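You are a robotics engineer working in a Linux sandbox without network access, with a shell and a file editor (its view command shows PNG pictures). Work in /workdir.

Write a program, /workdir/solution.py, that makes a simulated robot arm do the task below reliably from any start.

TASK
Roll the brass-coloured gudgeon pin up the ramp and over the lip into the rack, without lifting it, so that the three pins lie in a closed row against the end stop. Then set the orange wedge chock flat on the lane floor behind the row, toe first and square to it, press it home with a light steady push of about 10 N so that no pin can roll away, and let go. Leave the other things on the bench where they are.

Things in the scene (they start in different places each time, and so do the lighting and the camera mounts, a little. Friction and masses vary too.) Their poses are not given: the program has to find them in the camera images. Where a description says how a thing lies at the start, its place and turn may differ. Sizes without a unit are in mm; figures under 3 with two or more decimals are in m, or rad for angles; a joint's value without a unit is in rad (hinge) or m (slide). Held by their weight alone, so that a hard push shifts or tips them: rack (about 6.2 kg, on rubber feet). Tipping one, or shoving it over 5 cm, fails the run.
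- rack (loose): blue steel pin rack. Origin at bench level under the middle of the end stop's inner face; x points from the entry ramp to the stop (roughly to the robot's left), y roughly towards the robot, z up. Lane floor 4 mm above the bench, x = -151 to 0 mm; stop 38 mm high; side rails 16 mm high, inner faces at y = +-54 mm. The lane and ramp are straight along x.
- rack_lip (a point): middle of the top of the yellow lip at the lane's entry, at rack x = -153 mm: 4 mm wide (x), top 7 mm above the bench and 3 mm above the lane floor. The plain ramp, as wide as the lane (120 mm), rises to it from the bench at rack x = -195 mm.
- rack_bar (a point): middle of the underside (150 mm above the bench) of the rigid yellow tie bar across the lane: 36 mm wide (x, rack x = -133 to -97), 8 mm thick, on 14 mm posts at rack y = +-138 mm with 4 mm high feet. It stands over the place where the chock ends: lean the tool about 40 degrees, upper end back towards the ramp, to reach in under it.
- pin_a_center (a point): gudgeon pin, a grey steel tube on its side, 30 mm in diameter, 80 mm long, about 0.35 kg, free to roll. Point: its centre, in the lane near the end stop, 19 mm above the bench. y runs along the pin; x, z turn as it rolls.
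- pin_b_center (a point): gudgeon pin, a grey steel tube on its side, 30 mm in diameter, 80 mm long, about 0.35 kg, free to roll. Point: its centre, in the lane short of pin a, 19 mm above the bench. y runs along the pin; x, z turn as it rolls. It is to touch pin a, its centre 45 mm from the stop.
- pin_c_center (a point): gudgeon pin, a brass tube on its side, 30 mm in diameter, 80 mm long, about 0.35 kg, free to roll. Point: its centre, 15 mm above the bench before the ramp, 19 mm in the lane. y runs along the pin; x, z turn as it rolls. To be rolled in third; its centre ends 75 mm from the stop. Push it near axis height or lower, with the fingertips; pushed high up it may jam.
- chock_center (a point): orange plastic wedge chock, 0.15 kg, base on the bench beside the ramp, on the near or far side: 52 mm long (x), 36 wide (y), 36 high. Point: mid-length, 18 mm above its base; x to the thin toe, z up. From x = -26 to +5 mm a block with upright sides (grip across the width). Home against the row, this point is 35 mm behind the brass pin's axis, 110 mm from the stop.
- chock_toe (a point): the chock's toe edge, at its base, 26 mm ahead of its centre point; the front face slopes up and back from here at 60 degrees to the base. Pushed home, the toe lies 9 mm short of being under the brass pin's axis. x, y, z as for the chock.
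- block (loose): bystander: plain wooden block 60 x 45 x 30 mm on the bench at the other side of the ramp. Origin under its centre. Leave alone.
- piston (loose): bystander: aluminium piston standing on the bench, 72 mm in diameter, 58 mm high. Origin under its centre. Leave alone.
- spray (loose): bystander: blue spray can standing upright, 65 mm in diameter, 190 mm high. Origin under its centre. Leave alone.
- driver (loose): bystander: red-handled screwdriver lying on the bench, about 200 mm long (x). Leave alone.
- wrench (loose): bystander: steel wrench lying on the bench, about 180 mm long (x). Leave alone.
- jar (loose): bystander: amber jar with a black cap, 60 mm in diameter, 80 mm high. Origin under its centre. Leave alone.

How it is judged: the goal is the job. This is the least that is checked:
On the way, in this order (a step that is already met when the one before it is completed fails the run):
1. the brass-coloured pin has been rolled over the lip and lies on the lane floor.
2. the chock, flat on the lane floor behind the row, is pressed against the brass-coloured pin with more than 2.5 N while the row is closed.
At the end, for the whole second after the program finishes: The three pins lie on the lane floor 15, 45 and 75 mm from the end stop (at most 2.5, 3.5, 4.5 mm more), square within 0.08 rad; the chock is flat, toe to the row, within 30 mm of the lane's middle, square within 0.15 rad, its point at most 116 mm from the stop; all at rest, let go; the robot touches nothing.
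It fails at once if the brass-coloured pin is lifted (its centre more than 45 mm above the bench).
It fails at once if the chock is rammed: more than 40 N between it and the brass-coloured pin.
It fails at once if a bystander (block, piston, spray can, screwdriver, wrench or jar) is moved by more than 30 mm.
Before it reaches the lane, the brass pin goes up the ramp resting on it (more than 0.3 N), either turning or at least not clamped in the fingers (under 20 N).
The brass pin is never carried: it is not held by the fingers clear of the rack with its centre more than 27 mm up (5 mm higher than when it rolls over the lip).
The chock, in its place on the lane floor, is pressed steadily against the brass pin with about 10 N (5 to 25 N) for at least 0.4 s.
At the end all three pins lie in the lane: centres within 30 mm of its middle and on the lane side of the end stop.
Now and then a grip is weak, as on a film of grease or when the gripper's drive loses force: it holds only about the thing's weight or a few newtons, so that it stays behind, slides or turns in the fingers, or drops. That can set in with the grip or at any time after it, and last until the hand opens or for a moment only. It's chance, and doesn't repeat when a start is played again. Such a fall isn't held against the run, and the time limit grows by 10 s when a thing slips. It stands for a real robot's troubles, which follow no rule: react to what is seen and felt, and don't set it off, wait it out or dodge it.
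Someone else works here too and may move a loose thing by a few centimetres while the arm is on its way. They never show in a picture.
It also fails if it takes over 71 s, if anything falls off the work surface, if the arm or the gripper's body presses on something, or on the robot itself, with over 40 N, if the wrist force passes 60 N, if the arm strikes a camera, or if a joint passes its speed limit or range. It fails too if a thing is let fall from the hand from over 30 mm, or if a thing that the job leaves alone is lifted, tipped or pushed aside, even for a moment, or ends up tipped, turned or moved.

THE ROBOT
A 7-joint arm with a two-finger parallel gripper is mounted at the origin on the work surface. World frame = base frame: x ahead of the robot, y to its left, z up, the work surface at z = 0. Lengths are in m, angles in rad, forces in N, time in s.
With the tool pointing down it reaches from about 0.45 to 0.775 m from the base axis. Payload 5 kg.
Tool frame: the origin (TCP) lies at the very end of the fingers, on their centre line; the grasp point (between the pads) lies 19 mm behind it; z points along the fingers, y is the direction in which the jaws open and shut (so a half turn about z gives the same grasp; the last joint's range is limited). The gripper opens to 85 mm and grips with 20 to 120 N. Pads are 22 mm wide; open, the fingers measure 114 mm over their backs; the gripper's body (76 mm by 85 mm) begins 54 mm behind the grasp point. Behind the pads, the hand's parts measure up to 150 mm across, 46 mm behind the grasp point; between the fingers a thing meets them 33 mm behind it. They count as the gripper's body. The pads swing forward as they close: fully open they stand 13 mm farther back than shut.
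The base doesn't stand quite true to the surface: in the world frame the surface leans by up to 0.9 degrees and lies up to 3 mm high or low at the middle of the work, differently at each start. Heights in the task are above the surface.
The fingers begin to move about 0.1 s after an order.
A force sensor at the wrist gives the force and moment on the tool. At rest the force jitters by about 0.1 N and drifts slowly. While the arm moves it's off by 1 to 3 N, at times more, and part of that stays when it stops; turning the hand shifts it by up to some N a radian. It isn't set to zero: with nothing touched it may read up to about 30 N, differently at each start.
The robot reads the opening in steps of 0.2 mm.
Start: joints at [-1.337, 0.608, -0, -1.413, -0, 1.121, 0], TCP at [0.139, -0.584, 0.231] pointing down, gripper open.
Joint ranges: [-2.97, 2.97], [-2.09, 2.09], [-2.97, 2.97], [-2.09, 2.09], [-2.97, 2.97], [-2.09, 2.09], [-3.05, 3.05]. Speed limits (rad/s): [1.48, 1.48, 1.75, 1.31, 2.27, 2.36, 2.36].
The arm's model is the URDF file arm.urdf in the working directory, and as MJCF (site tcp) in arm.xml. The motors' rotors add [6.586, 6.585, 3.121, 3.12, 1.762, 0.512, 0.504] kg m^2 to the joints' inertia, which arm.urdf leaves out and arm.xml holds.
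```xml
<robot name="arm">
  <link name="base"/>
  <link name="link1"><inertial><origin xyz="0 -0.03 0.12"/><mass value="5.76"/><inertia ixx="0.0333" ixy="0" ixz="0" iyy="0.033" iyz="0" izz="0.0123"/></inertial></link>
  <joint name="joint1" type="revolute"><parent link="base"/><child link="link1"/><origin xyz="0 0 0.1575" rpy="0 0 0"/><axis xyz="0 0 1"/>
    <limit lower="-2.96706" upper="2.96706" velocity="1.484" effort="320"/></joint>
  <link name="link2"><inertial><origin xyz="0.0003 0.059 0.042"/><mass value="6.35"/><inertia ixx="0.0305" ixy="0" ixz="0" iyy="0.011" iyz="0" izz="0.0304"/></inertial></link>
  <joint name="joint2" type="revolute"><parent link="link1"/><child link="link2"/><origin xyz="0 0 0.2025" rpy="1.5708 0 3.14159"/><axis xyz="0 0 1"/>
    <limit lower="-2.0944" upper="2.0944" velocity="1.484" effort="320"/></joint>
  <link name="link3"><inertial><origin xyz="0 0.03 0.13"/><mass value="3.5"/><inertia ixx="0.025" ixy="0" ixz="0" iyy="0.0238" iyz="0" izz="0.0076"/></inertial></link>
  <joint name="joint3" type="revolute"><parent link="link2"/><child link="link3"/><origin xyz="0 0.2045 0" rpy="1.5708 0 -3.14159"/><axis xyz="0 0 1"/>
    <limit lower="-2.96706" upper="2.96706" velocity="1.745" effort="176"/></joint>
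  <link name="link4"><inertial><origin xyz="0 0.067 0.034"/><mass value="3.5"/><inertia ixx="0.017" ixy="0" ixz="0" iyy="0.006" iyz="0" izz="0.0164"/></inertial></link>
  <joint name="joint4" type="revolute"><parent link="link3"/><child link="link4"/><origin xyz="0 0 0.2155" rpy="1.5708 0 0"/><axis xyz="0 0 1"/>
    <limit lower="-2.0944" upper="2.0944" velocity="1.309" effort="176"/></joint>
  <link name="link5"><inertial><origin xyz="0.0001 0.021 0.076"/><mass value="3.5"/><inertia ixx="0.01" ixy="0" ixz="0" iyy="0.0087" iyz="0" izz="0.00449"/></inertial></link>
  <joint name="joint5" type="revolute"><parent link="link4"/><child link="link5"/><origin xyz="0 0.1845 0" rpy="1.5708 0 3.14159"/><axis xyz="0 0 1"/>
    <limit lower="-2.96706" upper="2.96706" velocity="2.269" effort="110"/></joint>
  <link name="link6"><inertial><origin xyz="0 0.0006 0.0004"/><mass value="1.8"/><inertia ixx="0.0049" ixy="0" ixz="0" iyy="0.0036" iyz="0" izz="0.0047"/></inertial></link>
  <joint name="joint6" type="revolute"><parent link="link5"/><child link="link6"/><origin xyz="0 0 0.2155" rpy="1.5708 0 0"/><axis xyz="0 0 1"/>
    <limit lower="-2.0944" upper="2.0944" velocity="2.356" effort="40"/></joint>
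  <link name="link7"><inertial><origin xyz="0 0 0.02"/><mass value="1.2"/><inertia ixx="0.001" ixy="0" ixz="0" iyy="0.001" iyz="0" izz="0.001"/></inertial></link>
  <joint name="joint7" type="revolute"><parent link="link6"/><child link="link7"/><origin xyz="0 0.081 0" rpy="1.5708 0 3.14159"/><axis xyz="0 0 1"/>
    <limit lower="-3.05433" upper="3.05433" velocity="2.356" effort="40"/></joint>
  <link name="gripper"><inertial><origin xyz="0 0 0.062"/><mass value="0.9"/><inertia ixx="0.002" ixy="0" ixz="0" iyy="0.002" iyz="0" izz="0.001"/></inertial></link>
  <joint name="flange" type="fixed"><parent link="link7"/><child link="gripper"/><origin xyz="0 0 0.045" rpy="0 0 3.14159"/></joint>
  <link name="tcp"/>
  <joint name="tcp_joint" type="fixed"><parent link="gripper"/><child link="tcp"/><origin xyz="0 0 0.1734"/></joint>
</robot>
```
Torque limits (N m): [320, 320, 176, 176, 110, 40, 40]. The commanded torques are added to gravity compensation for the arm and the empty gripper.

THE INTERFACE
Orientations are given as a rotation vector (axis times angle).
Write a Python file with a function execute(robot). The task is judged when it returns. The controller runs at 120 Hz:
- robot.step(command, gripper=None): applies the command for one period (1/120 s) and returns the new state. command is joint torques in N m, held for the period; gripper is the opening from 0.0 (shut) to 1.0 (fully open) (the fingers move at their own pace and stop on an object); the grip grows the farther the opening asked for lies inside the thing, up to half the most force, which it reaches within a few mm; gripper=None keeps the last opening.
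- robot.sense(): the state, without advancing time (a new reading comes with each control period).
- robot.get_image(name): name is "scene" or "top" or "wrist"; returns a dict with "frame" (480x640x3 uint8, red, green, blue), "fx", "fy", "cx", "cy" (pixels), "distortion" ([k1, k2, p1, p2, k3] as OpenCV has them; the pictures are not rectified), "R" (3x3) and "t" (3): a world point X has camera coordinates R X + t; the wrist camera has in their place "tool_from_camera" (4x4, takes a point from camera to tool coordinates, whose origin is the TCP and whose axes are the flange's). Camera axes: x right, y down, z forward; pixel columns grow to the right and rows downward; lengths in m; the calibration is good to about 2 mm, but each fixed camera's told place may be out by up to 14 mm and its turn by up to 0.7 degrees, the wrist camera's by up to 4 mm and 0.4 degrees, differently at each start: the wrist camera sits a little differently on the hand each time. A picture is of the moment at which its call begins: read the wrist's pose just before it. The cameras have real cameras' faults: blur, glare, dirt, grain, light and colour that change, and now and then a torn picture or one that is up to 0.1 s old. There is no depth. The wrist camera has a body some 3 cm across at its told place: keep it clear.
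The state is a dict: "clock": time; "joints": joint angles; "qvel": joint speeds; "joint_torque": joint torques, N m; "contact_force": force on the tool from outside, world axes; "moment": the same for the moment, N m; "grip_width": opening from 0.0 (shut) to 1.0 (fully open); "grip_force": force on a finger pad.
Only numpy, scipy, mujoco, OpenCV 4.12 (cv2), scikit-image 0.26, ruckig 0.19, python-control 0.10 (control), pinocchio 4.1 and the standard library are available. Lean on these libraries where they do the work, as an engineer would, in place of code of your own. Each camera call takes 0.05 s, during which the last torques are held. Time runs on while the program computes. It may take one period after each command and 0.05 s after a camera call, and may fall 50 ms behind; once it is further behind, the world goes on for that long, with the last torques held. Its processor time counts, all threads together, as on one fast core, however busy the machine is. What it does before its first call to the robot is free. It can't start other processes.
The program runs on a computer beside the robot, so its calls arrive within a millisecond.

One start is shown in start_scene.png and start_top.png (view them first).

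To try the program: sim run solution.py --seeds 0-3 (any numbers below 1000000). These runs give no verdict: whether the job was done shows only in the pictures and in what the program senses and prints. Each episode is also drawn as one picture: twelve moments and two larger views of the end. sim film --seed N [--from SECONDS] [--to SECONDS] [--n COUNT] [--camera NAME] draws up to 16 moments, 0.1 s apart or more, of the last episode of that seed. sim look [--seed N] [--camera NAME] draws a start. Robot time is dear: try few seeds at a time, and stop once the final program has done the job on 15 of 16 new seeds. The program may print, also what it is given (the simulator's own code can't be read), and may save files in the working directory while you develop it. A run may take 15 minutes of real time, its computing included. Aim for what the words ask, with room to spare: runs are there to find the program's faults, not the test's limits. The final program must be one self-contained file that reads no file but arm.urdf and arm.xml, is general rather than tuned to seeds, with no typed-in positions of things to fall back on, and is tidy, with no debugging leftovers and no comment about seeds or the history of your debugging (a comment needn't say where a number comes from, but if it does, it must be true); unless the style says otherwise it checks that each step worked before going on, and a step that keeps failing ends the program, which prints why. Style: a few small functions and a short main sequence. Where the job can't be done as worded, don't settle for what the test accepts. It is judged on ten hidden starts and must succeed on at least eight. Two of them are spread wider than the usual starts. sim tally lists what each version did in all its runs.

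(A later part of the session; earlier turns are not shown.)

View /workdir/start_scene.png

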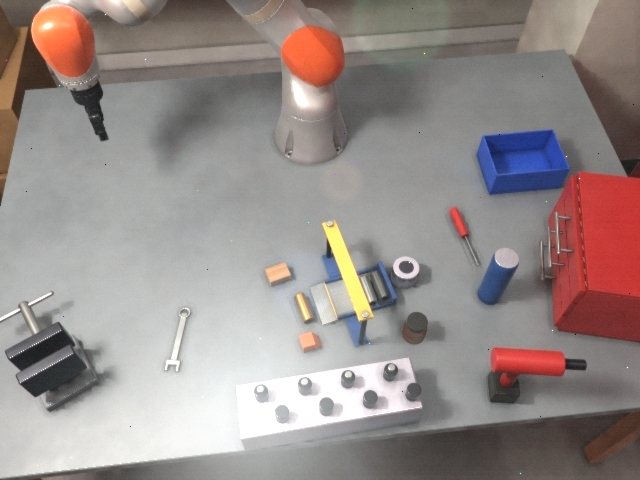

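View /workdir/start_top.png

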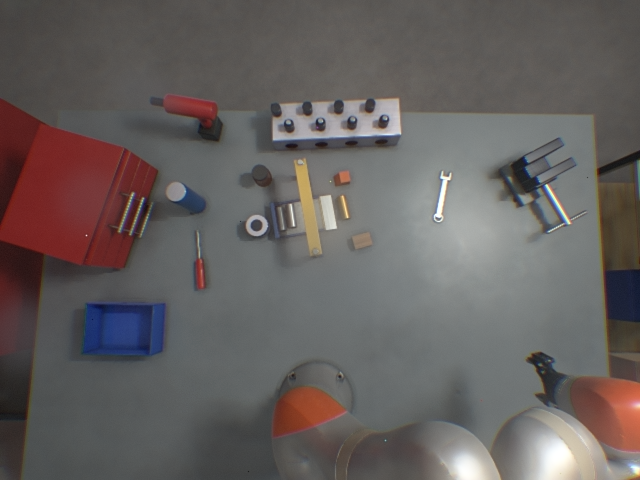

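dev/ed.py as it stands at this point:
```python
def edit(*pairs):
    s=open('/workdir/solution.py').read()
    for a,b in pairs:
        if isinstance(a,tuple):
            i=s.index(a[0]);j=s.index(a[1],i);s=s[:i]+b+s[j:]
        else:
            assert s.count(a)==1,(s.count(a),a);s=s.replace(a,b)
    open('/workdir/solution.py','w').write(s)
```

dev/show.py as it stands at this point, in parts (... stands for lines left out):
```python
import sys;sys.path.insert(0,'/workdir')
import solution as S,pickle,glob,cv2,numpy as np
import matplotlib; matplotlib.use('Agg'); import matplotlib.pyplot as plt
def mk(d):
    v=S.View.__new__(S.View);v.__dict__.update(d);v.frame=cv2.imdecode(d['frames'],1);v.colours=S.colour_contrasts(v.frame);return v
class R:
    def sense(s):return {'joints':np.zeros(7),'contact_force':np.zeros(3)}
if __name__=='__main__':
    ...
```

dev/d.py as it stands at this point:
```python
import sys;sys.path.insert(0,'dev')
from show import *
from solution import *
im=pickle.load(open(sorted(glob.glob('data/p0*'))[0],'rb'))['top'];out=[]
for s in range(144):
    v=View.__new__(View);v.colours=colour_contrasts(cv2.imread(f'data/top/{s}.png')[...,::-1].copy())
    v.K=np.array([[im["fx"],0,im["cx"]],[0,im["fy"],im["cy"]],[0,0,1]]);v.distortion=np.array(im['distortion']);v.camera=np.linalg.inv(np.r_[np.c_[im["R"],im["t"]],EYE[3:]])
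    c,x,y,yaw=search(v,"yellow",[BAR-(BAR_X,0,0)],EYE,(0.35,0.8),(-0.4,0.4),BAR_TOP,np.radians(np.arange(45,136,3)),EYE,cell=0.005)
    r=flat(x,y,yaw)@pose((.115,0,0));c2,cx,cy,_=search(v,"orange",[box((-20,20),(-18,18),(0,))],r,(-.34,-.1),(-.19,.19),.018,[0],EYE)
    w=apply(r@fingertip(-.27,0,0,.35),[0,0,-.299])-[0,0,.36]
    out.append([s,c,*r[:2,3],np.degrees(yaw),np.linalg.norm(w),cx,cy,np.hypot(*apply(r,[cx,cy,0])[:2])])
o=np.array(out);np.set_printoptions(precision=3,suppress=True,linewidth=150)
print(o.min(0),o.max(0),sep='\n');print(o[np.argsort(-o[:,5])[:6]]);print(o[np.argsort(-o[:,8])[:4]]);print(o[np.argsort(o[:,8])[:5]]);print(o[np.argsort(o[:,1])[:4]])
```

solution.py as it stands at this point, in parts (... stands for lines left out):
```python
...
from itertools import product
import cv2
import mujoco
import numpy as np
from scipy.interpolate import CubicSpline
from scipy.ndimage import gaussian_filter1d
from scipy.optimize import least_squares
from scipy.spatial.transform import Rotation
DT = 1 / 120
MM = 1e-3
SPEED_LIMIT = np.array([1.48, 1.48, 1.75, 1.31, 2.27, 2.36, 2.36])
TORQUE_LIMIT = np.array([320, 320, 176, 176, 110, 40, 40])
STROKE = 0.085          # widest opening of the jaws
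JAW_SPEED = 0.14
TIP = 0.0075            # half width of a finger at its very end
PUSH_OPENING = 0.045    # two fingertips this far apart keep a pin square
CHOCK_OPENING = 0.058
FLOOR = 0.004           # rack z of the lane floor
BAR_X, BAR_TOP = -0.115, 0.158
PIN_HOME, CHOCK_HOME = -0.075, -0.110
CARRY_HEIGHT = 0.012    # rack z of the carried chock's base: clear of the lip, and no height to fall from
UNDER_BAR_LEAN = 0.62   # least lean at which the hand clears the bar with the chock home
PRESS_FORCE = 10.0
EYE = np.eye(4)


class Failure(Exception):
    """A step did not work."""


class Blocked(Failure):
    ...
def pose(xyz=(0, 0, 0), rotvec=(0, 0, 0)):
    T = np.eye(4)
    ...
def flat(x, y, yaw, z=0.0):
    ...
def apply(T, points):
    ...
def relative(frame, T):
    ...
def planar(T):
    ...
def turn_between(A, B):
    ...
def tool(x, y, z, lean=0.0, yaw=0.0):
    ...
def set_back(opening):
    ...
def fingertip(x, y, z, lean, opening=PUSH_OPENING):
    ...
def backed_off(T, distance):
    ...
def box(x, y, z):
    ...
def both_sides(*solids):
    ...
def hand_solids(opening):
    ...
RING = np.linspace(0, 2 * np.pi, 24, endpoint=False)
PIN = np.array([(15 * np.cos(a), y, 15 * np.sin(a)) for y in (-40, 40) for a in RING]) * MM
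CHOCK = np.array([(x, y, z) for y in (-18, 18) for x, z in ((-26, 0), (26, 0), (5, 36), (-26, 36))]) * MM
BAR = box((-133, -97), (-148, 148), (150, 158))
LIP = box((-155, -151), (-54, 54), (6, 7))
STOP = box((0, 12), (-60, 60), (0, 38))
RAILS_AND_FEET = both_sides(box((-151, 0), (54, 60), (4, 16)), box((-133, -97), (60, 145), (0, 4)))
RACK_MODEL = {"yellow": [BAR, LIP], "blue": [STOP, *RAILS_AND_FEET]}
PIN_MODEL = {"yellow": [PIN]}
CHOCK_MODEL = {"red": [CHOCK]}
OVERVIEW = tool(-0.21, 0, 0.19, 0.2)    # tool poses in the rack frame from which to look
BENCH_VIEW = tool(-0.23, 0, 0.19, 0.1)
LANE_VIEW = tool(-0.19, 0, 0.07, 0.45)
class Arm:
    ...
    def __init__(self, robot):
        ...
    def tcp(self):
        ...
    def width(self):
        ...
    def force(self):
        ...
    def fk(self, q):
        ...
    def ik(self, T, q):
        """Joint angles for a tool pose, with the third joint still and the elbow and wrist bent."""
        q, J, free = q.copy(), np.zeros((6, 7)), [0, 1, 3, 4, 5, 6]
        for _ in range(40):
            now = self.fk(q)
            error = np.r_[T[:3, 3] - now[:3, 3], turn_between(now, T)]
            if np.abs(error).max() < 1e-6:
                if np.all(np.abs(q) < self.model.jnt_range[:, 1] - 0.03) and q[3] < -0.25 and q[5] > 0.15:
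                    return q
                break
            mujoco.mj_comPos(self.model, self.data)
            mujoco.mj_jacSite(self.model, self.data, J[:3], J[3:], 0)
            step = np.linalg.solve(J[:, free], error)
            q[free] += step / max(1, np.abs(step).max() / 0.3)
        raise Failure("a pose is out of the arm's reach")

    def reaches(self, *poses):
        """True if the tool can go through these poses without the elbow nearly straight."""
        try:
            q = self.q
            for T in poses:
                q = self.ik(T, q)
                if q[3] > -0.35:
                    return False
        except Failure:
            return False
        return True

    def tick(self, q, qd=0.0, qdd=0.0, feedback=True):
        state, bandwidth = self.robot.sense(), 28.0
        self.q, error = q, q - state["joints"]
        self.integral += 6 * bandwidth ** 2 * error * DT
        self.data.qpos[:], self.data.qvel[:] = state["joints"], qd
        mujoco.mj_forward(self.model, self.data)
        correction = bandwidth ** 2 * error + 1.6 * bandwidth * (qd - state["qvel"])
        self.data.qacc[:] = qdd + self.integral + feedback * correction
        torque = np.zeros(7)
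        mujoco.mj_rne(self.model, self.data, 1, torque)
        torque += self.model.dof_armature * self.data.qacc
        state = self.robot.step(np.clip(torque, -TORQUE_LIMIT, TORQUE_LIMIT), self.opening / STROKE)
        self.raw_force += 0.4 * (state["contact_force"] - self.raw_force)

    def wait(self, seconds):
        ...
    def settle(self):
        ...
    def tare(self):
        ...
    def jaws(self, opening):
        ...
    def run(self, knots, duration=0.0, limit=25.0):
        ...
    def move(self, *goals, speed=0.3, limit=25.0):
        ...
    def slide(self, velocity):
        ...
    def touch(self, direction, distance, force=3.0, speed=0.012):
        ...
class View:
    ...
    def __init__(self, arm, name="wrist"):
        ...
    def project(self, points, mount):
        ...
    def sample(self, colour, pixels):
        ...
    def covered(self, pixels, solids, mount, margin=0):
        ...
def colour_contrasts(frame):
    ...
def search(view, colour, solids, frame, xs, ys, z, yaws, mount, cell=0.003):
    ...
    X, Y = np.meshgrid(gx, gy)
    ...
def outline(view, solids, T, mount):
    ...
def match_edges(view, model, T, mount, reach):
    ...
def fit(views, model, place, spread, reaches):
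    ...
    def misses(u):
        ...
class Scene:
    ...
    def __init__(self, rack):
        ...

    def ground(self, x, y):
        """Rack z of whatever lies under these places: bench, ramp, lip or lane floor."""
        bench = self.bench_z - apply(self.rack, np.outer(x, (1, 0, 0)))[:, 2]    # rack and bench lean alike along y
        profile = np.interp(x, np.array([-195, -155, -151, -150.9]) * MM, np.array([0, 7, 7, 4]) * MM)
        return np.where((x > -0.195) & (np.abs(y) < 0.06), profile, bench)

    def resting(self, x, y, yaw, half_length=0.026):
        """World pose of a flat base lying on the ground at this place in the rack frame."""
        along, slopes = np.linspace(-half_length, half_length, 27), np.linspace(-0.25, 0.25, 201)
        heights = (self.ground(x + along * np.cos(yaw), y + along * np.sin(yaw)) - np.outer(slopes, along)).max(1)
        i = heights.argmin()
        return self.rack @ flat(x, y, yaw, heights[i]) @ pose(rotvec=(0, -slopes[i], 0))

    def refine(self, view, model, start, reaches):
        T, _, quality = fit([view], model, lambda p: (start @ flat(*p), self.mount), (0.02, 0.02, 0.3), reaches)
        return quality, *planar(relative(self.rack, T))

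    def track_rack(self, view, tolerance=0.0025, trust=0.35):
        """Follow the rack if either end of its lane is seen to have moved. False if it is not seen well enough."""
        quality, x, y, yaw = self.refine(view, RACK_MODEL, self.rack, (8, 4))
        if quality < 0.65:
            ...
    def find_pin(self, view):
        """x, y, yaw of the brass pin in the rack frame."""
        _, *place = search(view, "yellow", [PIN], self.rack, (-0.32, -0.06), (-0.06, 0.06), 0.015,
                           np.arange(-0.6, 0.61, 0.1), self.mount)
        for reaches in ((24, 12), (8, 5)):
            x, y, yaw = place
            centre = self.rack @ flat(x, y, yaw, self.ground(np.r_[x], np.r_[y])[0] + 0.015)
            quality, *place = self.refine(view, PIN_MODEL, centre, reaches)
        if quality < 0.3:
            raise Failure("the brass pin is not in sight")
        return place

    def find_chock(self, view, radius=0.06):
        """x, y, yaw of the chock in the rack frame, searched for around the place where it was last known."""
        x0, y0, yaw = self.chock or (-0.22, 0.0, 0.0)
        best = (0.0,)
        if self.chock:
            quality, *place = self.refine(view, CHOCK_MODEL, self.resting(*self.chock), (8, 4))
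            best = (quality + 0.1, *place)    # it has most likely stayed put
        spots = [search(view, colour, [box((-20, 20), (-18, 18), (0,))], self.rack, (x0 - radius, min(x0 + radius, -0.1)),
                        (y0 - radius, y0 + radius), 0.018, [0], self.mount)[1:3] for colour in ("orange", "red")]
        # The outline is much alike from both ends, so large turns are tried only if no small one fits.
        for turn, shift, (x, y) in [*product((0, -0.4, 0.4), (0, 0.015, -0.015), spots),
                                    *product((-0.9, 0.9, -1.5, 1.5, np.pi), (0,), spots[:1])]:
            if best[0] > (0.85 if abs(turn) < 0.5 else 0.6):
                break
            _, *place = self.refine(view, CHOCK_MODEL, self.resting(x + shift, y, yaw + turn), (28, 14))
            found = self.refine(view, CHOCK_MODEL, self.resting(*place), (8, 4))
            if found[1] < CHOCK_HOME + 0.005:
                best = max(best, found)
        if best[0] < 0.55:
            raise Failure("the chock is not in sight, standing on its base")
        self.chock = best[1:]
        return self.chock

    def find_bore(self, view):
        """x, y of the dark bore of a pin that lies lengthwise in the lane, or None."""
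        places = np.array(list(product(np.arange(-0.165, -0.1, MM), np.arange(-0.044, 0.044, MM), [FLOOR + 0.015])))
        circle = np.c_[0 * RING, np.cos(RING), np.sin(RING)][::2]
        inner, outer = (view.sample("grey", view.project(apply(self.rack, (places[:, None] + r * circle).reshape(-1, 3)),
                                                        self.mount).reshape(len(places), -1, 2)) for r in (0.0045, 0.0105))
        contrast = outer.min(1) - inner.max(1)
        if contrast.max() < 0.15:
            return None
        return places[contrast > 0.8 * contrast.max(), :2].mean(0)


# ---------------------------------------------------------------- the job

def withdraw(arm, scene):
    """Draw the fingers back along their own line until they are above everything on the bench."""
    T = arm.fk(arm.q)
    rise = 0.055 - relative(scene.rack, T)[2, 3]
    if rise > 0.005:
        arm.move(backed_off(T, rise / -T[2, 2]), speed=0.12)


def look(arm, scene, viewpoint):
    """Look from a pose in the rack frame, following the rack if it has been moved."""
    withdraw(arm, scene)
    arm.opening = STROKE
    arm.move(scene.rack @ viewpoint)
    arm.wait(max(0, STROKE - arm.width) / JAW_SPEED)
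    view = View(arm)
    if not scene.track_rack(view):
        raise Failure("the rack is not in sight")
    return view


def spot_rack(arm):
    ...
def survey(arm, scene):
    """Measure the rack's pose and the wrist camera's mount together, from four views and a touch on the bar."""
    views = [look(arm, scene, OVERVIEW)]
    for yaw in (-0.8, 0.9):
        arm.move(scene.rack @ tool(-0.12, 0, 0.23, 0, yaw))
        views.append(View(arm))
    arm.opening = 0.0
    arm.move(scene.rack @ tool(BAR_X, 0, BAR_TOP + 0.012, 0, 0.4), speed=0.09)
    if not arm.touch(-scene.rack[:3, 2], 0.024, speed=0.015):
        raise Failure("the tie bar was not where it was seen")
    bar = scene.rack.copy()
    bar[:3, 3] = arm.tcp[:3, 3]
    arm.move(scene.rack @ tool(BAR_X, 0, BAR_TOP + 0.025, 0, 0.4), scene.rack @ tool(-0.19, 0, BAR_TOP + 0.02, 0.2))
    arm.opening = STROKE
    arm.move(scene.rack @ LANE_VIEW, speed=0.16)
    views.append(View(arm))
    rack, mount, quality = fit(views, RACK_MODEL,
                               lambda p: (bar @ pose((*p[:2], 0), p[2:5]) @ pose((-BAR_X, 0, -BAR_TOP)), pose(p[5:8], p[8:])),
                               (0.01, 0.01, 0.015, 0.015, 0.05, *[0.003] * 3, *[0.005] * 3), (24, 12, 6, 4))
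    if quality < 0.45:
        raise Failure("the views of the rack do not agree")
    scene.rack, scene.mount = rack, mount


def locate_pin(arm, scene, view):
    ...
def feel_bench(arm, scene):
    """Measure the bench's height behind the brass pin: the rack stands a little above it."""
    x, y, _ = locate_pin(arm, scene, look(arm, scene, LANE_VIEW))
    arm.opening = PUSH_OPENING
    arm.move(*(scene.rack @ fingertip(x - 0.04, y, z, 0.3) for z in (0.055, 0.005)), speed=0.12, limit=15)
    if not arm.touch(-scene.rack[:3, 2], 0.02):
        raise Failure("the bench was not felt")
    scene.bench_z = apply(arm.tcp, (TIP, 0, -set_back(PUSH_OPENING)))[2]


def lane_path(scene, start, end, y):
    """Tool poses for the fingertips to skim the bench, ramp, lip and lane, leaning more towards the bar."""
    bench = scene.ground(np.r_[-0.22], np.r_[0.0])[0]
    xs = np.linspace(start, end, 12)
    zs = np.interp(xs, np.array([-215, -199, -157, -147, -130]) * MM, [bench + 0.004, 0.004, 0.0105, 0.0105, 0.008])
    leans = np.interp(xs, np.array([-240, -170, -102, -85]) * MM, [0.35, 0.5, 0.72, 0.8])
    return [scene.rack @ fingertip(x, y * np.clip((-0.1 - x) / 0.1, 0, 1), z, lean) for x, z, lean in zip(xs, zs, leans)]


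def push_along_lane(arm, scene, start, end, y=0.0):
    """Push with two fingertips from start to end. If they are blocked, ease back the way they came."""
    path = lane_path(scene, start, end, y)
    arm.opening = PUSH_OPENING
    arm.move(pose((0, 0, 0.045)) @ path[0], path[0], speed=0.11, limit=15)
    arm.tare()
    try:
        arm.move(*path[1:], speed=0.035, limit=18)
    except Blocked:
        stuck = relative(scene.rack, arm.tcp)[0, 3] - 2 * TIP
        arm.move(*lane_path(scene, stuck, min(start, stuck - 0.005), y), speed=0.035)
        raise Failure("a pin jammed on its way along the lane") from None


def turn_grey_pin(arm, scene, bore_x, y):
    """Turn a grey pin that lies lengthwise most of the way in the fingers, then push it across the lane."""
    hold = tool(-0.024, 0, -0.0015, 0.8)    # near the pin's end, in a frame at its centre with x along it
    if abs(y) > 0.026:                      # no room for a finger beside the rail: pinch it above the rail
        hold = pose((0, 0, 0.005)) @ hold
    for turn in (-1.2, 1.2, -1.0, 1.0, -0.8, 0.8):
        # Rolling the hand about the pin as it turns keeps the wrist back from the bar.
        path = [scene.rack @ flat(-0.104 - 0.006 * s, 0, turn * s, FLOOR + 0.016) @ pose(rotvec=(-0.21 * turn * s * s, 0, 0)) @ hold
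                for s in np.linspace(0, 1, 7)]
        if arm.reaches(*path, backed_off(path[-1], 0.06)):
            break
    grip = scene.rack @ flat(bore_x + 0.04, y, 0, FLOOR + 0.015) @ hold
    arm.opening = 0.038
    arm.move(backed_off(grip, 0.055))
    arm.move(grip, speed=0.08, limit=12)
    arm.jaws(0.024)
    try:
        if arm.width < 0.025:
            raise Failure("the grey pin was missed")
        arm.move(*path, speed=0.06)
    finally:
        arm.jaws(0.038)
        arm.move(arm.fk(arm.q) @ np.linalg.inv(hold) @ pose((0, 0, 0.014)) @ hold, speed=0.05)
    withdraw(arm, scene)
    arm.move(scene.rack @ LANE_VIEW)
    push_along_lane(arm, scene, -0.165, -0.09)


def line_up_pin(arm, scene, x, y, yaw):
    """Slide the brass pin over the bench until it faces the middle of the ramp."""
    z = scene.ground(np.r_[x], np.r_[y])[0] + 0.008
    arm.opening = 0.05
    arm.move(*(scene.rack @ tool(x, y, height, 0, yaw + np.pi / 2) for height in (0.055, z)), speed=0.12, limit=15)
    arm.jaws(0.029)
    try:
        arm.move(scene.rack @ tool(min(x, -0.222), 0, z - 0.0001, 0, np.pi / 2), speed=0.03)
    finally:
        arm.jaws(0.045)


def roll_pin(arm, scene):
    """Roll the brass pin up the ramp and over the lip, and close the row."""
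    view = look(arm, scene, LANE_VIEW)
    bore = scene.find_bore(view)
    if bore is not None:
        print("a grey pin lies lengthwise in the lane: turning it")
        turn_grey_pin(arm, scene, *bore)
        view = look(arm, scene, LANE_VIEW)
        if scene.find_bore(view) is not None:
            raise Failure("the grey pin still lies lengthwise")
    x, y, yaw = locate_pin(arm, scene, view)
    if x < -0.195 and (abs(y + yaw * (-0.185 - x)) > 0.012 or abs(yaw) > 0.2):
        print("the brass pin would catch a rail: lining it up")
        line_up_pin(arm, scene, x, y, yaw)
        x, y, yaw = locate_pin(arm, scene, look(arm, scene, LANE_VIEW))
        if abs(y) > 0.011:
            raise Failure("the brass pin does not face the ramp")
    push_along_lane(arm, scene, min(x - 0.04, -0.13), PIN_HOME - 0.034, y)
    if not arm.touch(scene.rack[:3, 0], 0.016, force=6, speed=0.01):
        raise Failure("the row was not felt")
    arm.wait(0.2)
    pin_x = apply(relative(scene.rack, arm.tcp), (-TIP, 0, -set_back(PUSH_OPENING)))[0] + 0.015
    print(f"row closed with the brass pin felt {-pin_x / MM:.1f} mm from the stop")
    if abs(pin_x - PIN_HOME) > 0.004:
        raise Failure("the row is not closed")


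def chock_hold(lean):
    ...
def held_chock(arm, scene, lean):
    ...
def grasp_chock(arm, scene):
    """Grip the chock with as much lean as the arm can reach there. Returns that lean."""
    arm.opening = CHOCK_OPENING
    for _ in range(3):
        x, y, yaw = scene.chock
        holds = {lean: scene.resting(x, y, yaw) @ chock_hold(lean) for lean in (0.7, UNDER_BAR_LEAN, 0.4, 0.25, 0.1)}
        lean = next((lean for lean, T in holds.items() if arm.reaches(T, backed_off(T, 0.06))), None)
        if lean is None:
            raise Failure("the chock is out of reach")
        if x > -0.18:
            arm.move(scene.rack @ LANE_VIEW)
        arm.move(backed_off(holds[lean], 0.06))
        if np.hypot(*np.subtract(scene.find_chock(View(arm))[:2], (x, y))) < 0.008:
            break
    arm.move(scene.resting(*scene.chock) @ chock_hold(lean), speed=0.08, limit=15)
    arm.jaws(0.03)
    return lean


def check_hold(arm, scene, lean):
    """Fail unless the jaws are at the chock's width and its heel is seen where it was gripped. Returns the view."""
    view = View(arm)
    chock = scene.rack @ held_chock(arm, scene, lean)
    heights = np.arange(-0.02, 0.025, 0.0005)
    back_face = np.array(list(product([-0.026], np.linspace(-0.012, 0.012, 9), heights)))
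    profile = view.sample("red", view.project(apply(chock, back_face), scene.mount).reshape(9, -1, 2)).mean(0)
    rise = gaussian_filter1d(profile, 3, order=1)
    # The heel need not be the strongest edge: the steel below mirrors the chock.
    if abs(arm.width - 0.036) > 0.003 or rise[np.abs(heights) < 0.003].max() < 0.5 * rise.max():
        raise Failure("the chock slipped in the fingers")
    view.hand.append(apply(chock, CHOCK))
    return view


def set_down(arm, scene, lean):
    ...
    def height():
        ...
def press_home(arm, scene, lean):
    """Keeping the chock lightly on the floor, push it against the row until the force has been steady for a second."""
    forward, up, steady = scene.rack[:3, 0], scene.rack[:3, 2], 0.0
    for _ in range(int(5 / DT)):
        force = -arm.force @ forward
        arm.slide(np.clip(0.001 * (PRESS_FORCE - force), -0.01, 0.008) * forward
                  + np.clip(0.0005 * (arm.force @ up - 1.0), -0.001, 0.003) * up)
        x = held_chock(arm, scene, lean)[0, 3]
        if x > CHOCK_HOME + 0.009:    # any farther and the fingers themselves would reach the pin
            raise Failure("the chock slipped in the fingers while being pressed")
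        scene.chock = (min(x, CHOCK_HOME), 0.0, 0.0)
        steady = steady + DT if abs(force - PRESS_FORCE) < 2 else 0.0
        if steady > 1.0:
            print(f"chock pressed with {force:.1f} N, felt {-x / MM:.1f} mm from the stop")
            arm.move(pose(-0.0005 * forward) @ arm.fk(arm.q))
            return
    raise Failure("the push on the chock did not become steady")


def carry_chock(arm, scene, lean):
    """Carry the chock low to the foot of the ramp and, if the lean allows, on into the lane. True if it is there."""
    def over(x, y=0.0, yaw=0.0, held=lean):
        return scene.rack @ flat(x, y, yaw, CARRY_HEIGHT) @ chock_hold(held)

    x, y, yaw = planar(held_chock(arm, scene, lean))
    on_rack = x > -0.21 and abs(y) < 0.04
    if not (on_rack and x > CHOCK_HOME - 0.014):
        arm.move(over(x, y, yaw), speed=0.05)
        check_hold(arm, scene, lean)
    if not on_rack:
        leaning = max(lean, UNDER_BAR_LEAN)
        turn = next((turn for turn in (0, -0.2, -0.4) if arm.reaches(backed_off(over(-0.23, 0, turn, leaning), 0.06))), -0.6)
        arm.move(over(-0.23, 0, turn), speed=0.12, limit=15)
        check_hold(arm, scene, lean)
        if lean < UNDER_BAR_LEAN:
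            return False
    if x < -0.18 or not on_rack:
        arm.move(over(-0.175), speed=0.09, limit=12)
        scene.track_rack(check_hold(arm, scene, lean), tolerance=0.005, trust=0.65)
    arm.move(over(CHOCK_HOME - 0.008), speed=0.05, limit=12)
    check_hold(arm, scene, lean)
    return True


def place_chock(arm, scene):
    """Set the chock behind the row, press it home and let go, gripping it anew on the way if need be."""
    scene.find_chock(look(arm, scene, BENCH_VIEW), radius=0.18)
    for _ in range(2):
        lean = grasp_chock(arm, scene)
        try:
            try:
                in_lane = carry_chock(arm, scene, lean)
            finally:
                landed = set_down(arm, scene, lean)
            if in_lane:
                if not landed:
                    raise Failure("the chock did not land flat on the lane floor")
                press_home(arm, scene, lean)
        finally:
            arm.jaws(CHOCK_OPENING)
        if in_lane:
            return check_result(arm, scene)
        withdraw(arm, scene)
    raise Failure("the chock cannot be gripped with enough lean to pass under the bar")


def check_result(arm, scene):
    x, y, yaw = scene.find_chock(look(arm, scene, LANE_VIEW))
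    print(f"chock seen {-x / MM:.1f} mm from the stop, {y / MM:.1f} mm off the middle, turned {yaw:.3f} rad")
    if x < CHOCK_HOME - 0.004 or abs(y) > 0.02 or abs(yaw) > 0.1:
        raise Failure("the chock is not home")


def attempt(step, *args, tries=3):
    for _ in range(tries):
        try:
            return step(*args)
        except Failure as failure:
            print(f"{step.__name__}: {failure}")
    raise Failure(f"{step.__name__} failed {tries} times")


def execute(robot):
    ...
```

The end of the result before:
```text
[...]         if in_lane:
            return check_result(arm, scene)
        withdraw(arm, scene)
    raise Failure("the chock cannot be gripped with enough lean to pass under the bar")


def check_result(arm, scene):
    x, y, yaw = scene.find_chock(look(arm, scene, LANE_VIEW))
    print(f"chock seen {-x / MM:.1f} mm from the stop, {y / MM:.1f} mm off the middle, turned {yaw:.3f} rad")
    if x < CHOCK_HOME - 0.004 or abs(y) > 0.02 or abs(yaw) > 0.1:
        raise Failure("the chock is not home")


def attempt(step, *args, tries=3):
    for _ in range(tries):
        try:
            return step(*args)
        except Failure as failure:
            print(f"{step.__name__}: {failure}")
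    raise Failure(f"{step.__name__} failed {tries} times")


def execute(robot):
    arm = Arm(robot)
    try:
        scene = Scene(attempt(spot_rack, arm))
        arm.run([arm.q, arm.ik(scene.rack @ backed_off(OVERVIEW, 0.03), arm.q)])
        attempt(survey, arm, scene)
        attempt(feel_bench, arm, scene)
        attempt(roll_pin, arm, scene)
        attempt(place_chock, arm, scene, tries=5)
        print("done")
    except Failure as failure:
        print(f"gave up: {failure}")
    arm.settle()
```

```bash
cd /workdir; python - <<'E'
import sys;sys.path.insert(0,'dev')
from ed import edit
edit(
("BAR_X, BAR_TOP = -0.115, 0.158\n","BAR_X, BAR_TOP = -0.115, 0.158\nRAMP_FOOT = -0.195\nBEFORE_RAMP = -0.23     # rack x at which the chock is lined up with the lane\nPIN_RADIUS = 0.015\n"),
("(x > -0.195) & (np.abs(y)","(x > RAMP_FOOT) & (np.abs(y)"),
("if x < -0.195 and (abs(y + yaw * (-0.185 - x))","if x < RAMP_FOOT and (abs(y + yaw * (RAMP_FOOT + 0.01 - x))"),
("        bench = self.bench_z - apply(self.rack, np.outer(x, (1, 0, 0)))[:, 2]    # rack and bench lean alike along y\n",
 "        bench = self.bench_z - (self.rack[2, 3] + self.rack[2, 0] * x)    # rack and bench lean alike along y\n"),
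("self.ground(np.r_[x], np.r_[y])[0] + 0.015)","self.ground(x, y) + PIN_RADIUS)"),
("scene.ground(np.r_[-0.22], np.r_[0.0])[0]","scene.ground(BEFORE_RAMP, 0)"),
("scene.ground(np.r_[x], np.r_[y])[0]","scene.ground(x, y)"),
("(-0.06, 0.06), 0.015,","(-0.06, 0.06), PIN_RADIUS,"),
("def resting(self, x, y, yaw, half_length=0.026):","def resting(self, x, y, yaw):"),
("World pose of a flat base lying","World pose of the chock lying"),
("np.linspace(-half_length, half_length, 27)","np.linspace(-0.026, 0.026, 27)"),
("    def refine(self, view, model, start, reaches):\n",'    def refine(self, view, model, start, reaches):\n        """Slide and turn a model from a start pose onto the edges. Returns quality, x, y, yaw in the rack frame."""\n'),
(("    def find_chock","        # The outline is much"),'''    def find_chock(self, view, anywhere=False):
        """x, y, yaw of the chock in the rack frame: near where it last was, or anywhere about the ramp."""
        xs, ys, yaw, best = (-0.36, -0.1), (-0.2, 0.2), 0.0, (0.0,)
        if self.chock:
            x, y, yaw = self.chock
            quality, *place = self.refine(view, CHOCK_MODEL, self.resting(x, y, yaw), (8, 4))
            best = (quality + 0.1, *place)    # it has most likely stayed put
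            if not anywhere:
                xs, ys = (x - 0.06, min(x + 0.06, xs[1])), (y - 0.06, y + 0.06)
        spots = [search(view, colour, [box((-20, 20), (-18, 18), (0,))], self.rack, xs, ys, 0.018, [0], self.mount)[1:3]
                 for colour in ("orange", "red")]
'''),
("radius=0.18)","anywhere=True)"),
(("        places = np.array(list(product(np.arange(-0.165","        contrast = outer"),'''        def ring(radius):
            points = places[:, None] + radius * np.c_[0 * RING, np.cos(RING), np.sin(RING)][::2]
            pixels = view.project(apply(self.rack, points.reshape(-1, 3)), self.mount)
            return view.sample("grey", pixels.reshape(len(places), -1, 2))

        places = box(range(-165, -100), range(-44, 45), [19])
'''),
("contrast = outer.min(1) - inner.max(1)","contrast = ring(0.0105).min(1) - ring(0.0045).max(1)    # end face against bore"),
("""    back_face = np.array(list(product([-0.026], np.linspace(-0.012, 0.012, 9), heights)))
""","""    back_face = box([-26], np.linspace(-12, 12, 9), heights / MM)
"""),
(("    rack, mount, quality = fit(views, RACK_MODEL,\n","    if quality < 0.45"),'''
    def place(p):
        return bar @ pose((*p[:2], 0), p[2:5]) @ pose((-BAR_X, 0, -BAR_TOP)), pose(p[5:8], p[8:])

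    spread = (0.01, 0.01, 0.015, 0.015, 0.05, *[0.003] * 3, *[0.005] * 3)
    rack, mount, quality = fit(views, RACK_MODEL, place, spread, (24, 12, 6, 4))
'''),
("""    return [scene.rack @ fingertip(x, y * np.clip((-0.1 - x) / 0.1, 0, 1), z, lean) for x, z, lean in zip(xs, zs, leans)]""",
"""    ys = np.interp(xs, [-0.2, -0.1], [y, 0])
    return [scene.rack @ fingertip(*point) for point in zip(xs, ys, zs, leans)]"""),
("""        path = [scene.rack @ flat(-0.104 - 0.006 * s, 0, turn * s, FLOOR + 0.016) @ pose(rotvec=(-0.21 * turn * s * s, 0, 0)) @ hold
                for s""","""        path = [scene.rack @ flat(-0.104 - 0.006 * s, 0, turn * s, FLOOR + PIN_RADIUS + MM)
                @ pose(rotvec=(-0.21 * turn * s * s, 0, 0)) @ hold for s"""),
("y, 0, FLOOR + 0.015) @ hold","y, 0, FLOOR + PIN_RADIUS) @ hold"),
("(PUSH_OPENING)))[0] + 0.015","(PUSH_OPENING)))[0] + PIN_RADIUS"),
(("        leaning = max(lean","        check_hold(arm, scene, lean)\n        if lean"),'''        # Turn the chock, if need be, so that the arm can reach it here with enough lean.
        hovers = {turn: backed_off(over(BEFORE_RAMP, 0, turn, max(lean, UNDER_BAR_LEAN)), 0.06)
                  for turn in (0, -0.2, -0.4)}
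        turn = next((turn for turn, T in hovers.items() if arm.reaches(T)), -0.6)
        arm.move(over(BEFORE_RAMP, 0, turn), speed=0.12, limit=15)
'''),
('"""Keeping the chock lightly on the floor, push it against the row until the force has been steady for a second."""','"""Push the chock, resting lightly on the floor, against the row until the force is steady for a second."""'),
("def check_result(arm, scene):\n",'def check_result(arm, scene):\n    """Draw back and see that the chock has stayed home."""\n'),
("def attempt(step, *args, tries=3):\n",'def attempt(step, *args, tries=3):\n    """Run a step, starting it afresh whenever it fails."""\n'),
)
E
awk 'length>120{print FILENAME": "FNR": "length}' solution.py; python -m pyflakes solution.py 2>/dev/null; python -c "import solution"; sim run solution.py --seeds 1000-1003
```

```text
seed 1000: ran (42.23 s, 0.07 s of it while the program computed)
  peaks (forces smoothed over 0.04 s; joint_speed as a share of its limit): {'wrist_N': 12.01, 'joint_speed': 0.79}
  printed:
    row closed with the brass pin felt 75.5 mm from the stop
    chock pressed with 10.4 N, felt 110.1 mm from the stop
    chock seen 109.9 mm from the stop, 0.5 mm off the middle, turned 0.018 rad
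    done
seed 1001: ran (14.76 s, 0.07 s of it while the program computed)
  peaks (forces smoothed over 0.04 s; joint_speed as a share of its limit): {'wrist_N': 8.62, 'joint_speed': 0.79}
  printed:
    roll_pin: a pose is out of the arm's reach
    roll_pin: a pose is out of the arm's reach
    roll_pin: a pose is out of the arm's reach
    gave up: roll_pin failed 3 times
seed 1002: ran (53.19 s, 0.07 s of it while the program computed)
  peaks (forces smoothed over 0.04 s; joint_speed as a share of its limit): {'wrist_N': 11.54, 'joint_speed': 0.79}
  printed:
    row closed with the brass pin felt 75.4 mm from the stop
    place_chock: the chock slipped in the fingers
    place_chock: the chock slipped in the fingers
    chock pressed with 9.9 N, felt 108.6 mm from the stop
    chock seen 109.5 mm from the stop, 0.3 mm off the middle, turned -0.003 rad
    done
seed 1003: ran (38.08 s, 0.05 s of it while the program computed)
  peaks (forces smoothed over 0.04 s; joint_speed as a share of its limit): {'wrist_N': 11.25, 'joint_speed': 0.79}
  printed:
    row closed with the brass pin felt 75.6 mm from the stop
    chock pressed with 9.9 N, felt 108.9 mm from the stop
    chock seen 109.3 mm from the stop, 0.6 mm off the middle, turned 0.005 rad
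    done
seed 1000 drawn, picture: /workdir/pics/film_35_1000.png
seed 1001 drawn, picture: /workdir/pics/film_35_1001.png
seed 1002 drawn, picture: /workdir/pics/film_35_1002.png
seed 1003 drawn, picture: /workdir/pics/film_35_1003.png
4 run
```

```bash
cd /workdir; sim run dev/run.py --seeds 1001
```

View /workdir/pics/film_35_1002.png

```text
seed 1001: ran (14.87 s, 0.17 s of it while the program computed)
  peaks (forces smoothed over 0.04 s; joint_speed as a share of its limit): {'wrist_N': 7.79, 'joint_speed': 0.79}
  printed:
      2.3 rack [12.4 -5.2 -7.6] q0.81
     10.5 survey q0.75 [589.7 -73.7  -2.5] [107.52  -0.3    0.28] [-1.8 -1.6 -0. ]
     11.2 find_pin [-224.5   -4.1  -72.4] q0.48
     13.3 bench [-3.36686347]
     13.3 roll_pin: a pose is out of the arm's reach
     13.3 roll_pin: a pose is out of the arm's reach
     13.3 roll_pin: a pose is out of the arm's reach
     13.3 gave up: roll_pin failed 3 times
    data/r019_1011.pkl
seed 1001 drawn, picture: /workdir/pics/film_36_1001.png
1 run
```

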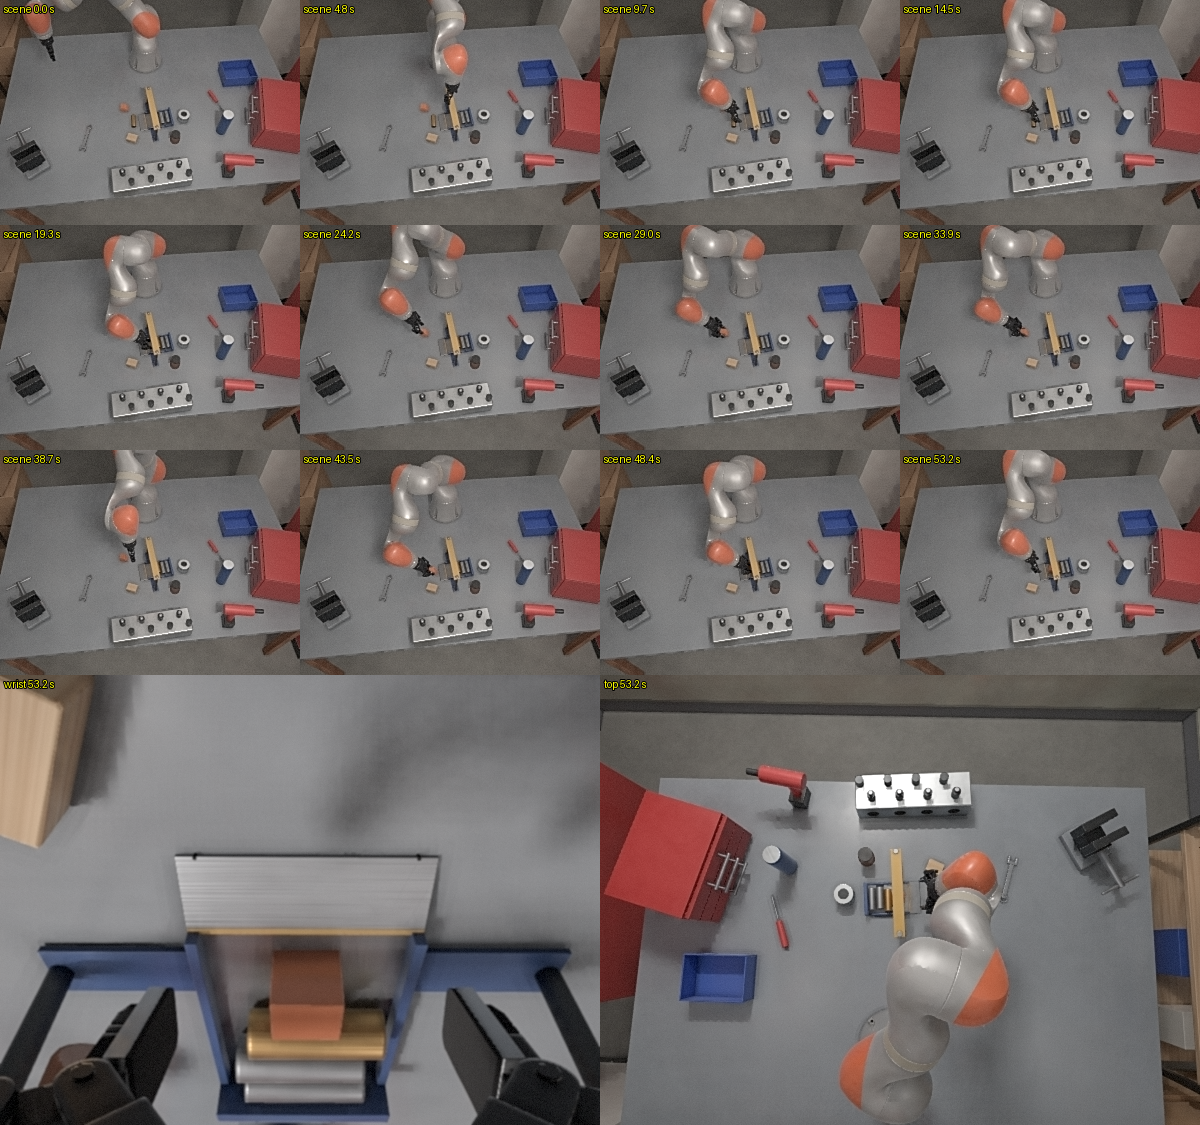

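```bash
cd /workdir; cat > dev/mock.py <<'E'
# kinematic dry run: which rack poses can the planned moves reach?
import sys,traceback;sys.path.insert(0,'/workdir')
import solution as S,numpy as np
from solution import flat
S.print=lambda *a:None
class Rb:
    q=np.array([-1.337,.608,0,-1.413,0,1.121,0]);w=1
    def sense(s):return dict(joints=s.q,contact_force=np.zeros(3),grip_width=s.w)
def tick(s,q,*a,**k): s.q=s.robot.q=q;s.robot.w=s.opening/.085;s.t+=S.DT
S.Arm.tick=tick;S.Arm.t=0
def touch(s,d,dist,force=3,speed=.012):
    s.slide(d*(dist-.003)/S.DT if dist!=.016 else d*.0075/S.DT);s.t+=dist/speed;return True
S.Arm.touch=touch
S.View=lambda *a:None
S.Scene.track_rack=lambda *a,**k:True
S.Scene.find_bore=lambda *a:None
S.Scene.find_pin=lambda s,v:s.pin
def fc(s,v,anywhere=False):
    s.chock=s.chock or s.c0;return s.chock
S.Scene.find_chock=fc
S.check_hold=lambda *a:None
def press(arm,scene,lean): arm.slide(scene.rack[:3,0]*.009/S.DT);scene.chock=(-.11,0,0)
S.press_home=press
def sd(arm,scene,lean):
    scene.chock=S.planar(S.held_chock(arm,scene,lean));arm.move(scene.resting(*scene.chock)@S.chock_hold(lean));return True
S.set_down=sd
S.fit=lambda *a:(RACK,S.EYE,1)
def trial(rack,pin,ch):
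    global RACK;RACK=rack
    arm=S.Arm(Rb());sc=S.Scene(rack);sc.pin=pin;sc.c0=ch
    try:
        arm.run([arm.q,arm.ik(rack@S.backed_off(S.OVERVIEW,.03),arm.q)])
        S.survey(arm,sc);S.feel_bench(arm,sc);sc.bench_z=-.003
        try:S.roll_pin(arm,sc)
        except S.Failure as e:
            if 'not closed' not in str(e):raise
        S.place_chock(arm,sc)
    except S.Failure as e:
        return '>'.join(f'{f.name}:{f.lineno}' for f in traceback.extract_tb(e.__traceback__)[1:] if f.name not in('ik','move'))
    return 'ok %.0fs'%arm.t
rng=np.random.default_rng(0);n=0;from collections import Counter;C=Counter()
while n<150:
    x,y,h=rng.uniform(.42,.69),rng.uniform(-.12,.3),rng.uniform(78,114);rack=flat(x,y,np.radians(h))
    home=np.linalg.norm(S.apply(rack@flat(-.11,0,0,.004)@S.chock_hold(.62),[0,0,-.2994])-[0,0,.36])
    ch=(rng.uniform(-.28,-.2),rng.choice([-1,1])*rng.uniform(.1,.13),rng.uniform(-.35,.35));r=np.hypot(*S.apply(rack,[*ch[:2],0])[:2])
    if home>.812 or not .41<r<.79 or (.5<home<.73 and .44<r<.73 and rng.random()<.9):continue
    n+=1;res=trial(rack,(rng.uniform(-.24,-.215),0,0),ch);C[res[:2] if res[:2]=='ok' else res]+=1
    if res[:2]!='ok' or int(res[3:-1])>38:print('%.2f %.2f %.0f home %.3f chock r %.2f'%(x,y,h,home,r),np.round(ch,2),res)
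print(C)
E
python - <<'E'
import sys;sys.path.insert(0,'dev')
from ed import edit
edit(
("q[3] < -0.25 and","q[3] < -0.15 and"),
("if q[3] > -0.35:","if q[3] > -0.3:"),
("    def tick(self",'''    def choose(self, options, poses):
        """The first option whose poses(option) are within easy reach, or else the last."""
        return next((option for option in options if self.reaches(*poses(option))), options[-1])

    def tick(self'''),
("""        arm.move(backed_off(T, rise / -T[2, 2]), speed=0.12)
""","""        # Standing the hand up a little brings the wrist nearer to the base.
        ends = [backed_off(T, rise / -T[2, 2]) @ pose(rotvec=(0, upright, 0)) for upright in (0, 0.07, 0.14)]
        arm.move(arm.choose(ends, lambda end: [end]), speed=0.12)


def go_to_view(arm, scene, viewpoint):
    \"\"\"Go to a pose in the rack frame, or as near to it on the robot's side as the arm can reach.\"\"\"
    withdraw(arm, scene)
    arm.move(arm.choose([scene.rack @ pose((0, y, 0)) @ viewpoint for y in (0, 0.02, 0.04)], lambda T: [T]))
"""),
("""    withdraw(arm, scene)
    arm.opening = STROKE
    arm.move(scene.rack @ viewpoint)
""","""    withdraw(arm, scene)
    arm.opening = STROKE
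    go_to_view(arm, scene, viewpoint)
"""),
("    arm.move(scene.rack @ LANE_VIEW, speed=0.16)\n","    go_to_view(arm, scene, LANE_VIEW)\n"),
("    withdraw(arm, scene)\n    arm.move(scene.rack @ LANE_VIEW)\n","    go_to_view(arm, scene, LANE_VIEW)\n"),
("            arm.move(scene.rack @ LANE_VIEW)\n","            go_to_view(arm, scene, LANE_VIEW)\n"),
("fingertip(x - 0.04, y, z, 0.3)","fingertip(x - 0.04, y, z, 0.15)"),
("def lane_path(scene, start, end, y):","def lane_path(scene, start, end, y, leans):"),
("[0.35, 0.5, 0.72, 0.8])","leans)"),
("""    path = lane_path(scene, start, end, y)
""","""    leans = arm.choose(PUSH_LEANS, lambda leans: lane_path(scene, start, end, y, leans))
    path = lane_path(scene, start, end, y, leans)
"""),
("min(start, stuck - 0.005), y)","min(start, stuck - 0.005), y, leans)"),
("np.array([-240, -170, -102, -85]) * MM, leans)","PUSH_STATIONS, leans)"),
("PRESS_FORCE = 10.0\n","PUSH_STATIONS = (-0.24, -0.17, -0.102, -0.085)    # rack x, and the tool's lean there, the less for a far rack\nPUSH_LEANS = ((0.35, 0.5, 0.72, 0.8), (0.25, 0.42, 0.68, 0.78), (0.08, 0.35, 0.66, 0.76))\nPRESS_FORCE = 10.0\n"),
(("    for turn in (-1.2, 1.2","    grip = scene.rack"),'''
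    def turning(turn):
        """Rolling the hand about the pin as it turns keeps the wrist back from the bar."""
        return [scene.rack @ flat(-0.104 - 0.006 * s, 0, turn * s, FLOOR + PIN_RADIUS + MM)
                @ pose(rotvec=(-0.21 * turn * s * s, 0, 0)) @ hold for s in np.linspace(0, 1, 7)]

    path = arm.choose([turning(turn) for turn in (-1.2, 1.2, -1.0, 1.0, 0.8, -0.8)],
                      lambda path: [*path, backed_off(path[-1], 0.06)])
'''),
(("        x, y, yaw = scene.chock\n        holds","        if x > -0.18:"),'''        x, y, _ = scene.chock
        chock, home = scene.resting(*scene.chock), scene.resting(CHOCK_HOME, 0, 0)
        leans = [0.7] * arm.reaches(home @ chock_hold(0.7)) + [UNDER_BAR_LEAN, 0.4, 0.25, 0.1, 0.0]
        lean = arm.choose(leans, lambda lean: [backed_off(chock @ chock_hold(lean), back) for back in (0.06, 0)])
'''),
("backed_off(holds[lean], 0.06)","backed_off(chock @ chock_hold(lean), 0.06)"),
(("    x, y, yaw = planar(held_chock(arm, scene, lean))\n    on_rack","    x, y, yaw = planar(held"),""),
(("        # Turn the chock, if need be","        check_hold(arm, scene, lean)\n        if lean"),"        arm.move(on_the_way(BEFORE_RAMP, 0.06), speed=0.12, limit=15)\n"),
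("arm.move(over(-0.175), speed","arm.move(on_the_way(-0.175), speed"),
("""@ chock_hold(held)
""","""@ chock_hold(held)

    def on_the_way(x, room=0.0):
        \"\"\"Over the lane's centre line, turned if need be so that a well leaning hand can reach it, with room behind.\"\"\"
        leaning = max(lean, UNDER_BAR_LEAN)
        return over(x, 0, arm.choose((0, -0.2, -0.4, -0.6), lambda yaw: [backed_off(over(x, 0, yaw, leaning), room)]))
"""),
)
E
python dev/mock.py
```

```text
0.59 -0.01 79 home 0.619 chock r 0.73 [-0.28 -0.13  0.07] ok 39s
0.52 -0.09 101 home 0.687 chock r 0.76 [-0.26 -0.12  0.31] ok 39s
0.58 -0.04 97 home 0.696 chock r 0.78 [-0.24 -0.13  0.05] ok 41s
0.63 0.29 99 home 0.682 chock r 0.78 [-0.25 -0.11  0.12] ok 40s
0.44 0.18 81 home 0.417 chock r 0.53 [-0.25 -0.13 -0.02] survey:552
0.55 0.06 110 home 0.686 chock r 0.77 [-0.27 -0.12  0.2 ] ok 40s
0.57 0.08 110 home 0.702 chock r 0.78 [-0.27 -0.11 -0.23] ok 39s
0.62 0.10 95 home 0.674 chock r 0.76 [-0.26 -0.11  0.14] ok 39s
0.59 0.16 102 home 0.661 chock r 0.76 [-0.27 -0.12  0.17] ok 40s
0.61 0.16 102 home 0.688 chock r 0.76 [-0.23 -0.1   0.12] ok 39s
0.57 -0.04 106 home 0.726 chock r 0.78 [-0.24 -0.11 -0.03] ok 39s
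0.57 0.06 102 home 0.667 chock r 0.75 [-0.28 -0.1  -0.14] ok 39s
0.52 -0.11 108 home 0.726 chock r 0.77 [-0.24 -0.12  0.25] ok 40s
0.44 0.27 83 home 0.420 chock r 0.53 [-0.27 -0.12  0.16] survey:554>go_to_view:516
0.55 -0.02 108 home 0.708 chock r 0.78 [-0.25 -0.13 -0.16] ok 39s
0.45 0.20 79 home 0.414 chock r 0.51 [-0.26 -0.11  0.3 ] survey:542>look:523>go_to_view:516
0.61 -0.12 106 home 0.796 chock r 0.71 [-0.28  0.12  0.07] place_chock:796
0.57 -0.11 85 home 0.679 chock r 0.75 [-0.24 -0.1  -0.03] ok 39s
0.60 -0.00 83 home 0.643 chock r 0.74 [-0.26 -0.12  0.34] ok 40s
0.64 0.09 89 home 0.672 chock r 0.77 [-0.26 -0.11 -0.02] ok 39s
0.45 0.30 79 home 0.408 chock r 0.52 [-0.2  -0.11 -0.03] survey:542>look:523>go_to_view:516
0.52 -0.03 104 home 0.665 chock r 0.74 [-0.27 -0.12  0.11] ok 40s
0.49 -0.08 111 home 0.691 chock r 0.76 [-0.28 -0.11 -0.24] place_chock:796
0.66 0.04 81 home 0.666 chock r 0.77 [-0.25 -0.12  0.1 ] ok 39s
0.42 0.29 78 home 0.382 chock r 0.49 [-0.24 -0.11 -0.17] 
0.54 0.18 111 home 0.653 chock r 0.73 [-0.28 -0.1   0.33] ok 39s
0.43 0.16 81 home 0.423 chock r 0.53 [-0.27 -0.12  0.22] survey:554>go_to_view:516
0.60 -0.05 94 home 0.705 chock r 0.77 [-0.23 -0.11  0.28] ok 40s
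0.59 -0.04 91 home 0.685 chock r 0.76 [-0.21 -0.13 -0.07] ok 40s
0.69 0.14 86 home 0.690 chock r 0.79 [-0.22 -0.11  0.02] ok 40s
0.53 -0.05 111 home 0.714 chock r 0.78 [-0.27 -0.12 -0.07] ok 40s
0.55 -0.06 104 home 0.712 chock r 0.78 [-0.26 -0.12  0.13] ok 41s
0.56 -0.06 113 home 0.751 chock r 0.63 [-0.22  0.11  0.32] place_chock:796
0.54 0.01 114 home 0.708 chock r 0.77 [-0.27 -0.11  0.14] ok 41s
Counter({'ok': 141, 'place_chock:796': 3, 'survey:554>go_to_view:516': 2, 'survey:542>look:523>go_to_view:516': 2, 'survey:552': 1, '': 1})
```

```bash
cd /workdir; python - <<'E'
import sys;sys.path.insert(0,'dev')
from ed import edit
edit(("on_the_way(BEFORE_RAMP, 0.06)","on_the_way(BEFORE_RAMP, 0.08)"),
("for y in (0, 0.02, 0.04)]","for y in (0, 0.02, -0.03, 0.04)]"),
("or as near to it on the robot's side as the arm can reach.","or a little to one side if it is out of reach."))
E
python dev/mock.py | grep -v " ok "; sed -i 's/fingertip(-.27,0,0,.35)/flat(-.11,0,0,.004)@chock_hold(.62)/' dev/d.py; sed -i 's/^print(o.min.*/print(o[np.argsort(o[:,5])[:5]]);print(o[np.argsort(-o[:,5])[:3]])/' dev/d.py; python dev/d.py; awk 'length>120{print FNR": "length}' solution.py
```

```text
0.44 0.18 81 home 0.417 chock r 0.53 [-0.25 -0.13 -0.02] survey:552
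0.44 0.27 83 home 0.420 chock r 0.53 [-0.27 -0.12  0.16] feel_bench:579
0.45 0.20 79 home 0.414 chock r 0.51 [-0.26 -0.11  0.3 ] survey:552
0.61 -0.12 106 home 0.796 chock r 0.71 [-0.28  0.12  0.07] place_chock:796
0.45 0.30 79 home 0.408 chock r 0.52 [-0.2  -0.11 -0.03] survey:552
0.42 0.29 78 home 0.382 chock r 0.49 [-0.24 -0.11 -0.17] 
0.43 0.16 81 home 0.423 chock r 0.53 [-0.27 -0.12  0.22] feel_bench:579
Counter({'ok': 143, 'survey:552': 3, 'feel_bench:579': 2, 'place_chock:796': 1, '': 1})
[[141.      0.362   0.461   0.215  87.      0.463  -0.256  -0.106   0.555]
 [140.      0.302   0.456   0.155  87.      0.47   -0.22   -0.121   0.57 ]
 [ 65.      0.367   0.476   0.22   87.      0.476  -0.247  -0.112   0.576]
 [ 62.      0.337   0.464   0.26   93.      0.49   -0.223  -0.118   0.595]
 [ 93.      0.347   0.459   0.18   93.      0.495  -0.256  -0.112   0.588]]
[[ 46.      0.377   0.607  -0.036  99.      0.73   -0.274   0.095   0.642]
 [ 97.      0.338   0.594   0.087 111.      0.724  -0.277   0.11    0.627]
 [ 54.      0.251   0.607   0.029  99.      0.705  -0.211   0.122   0.556]]
```

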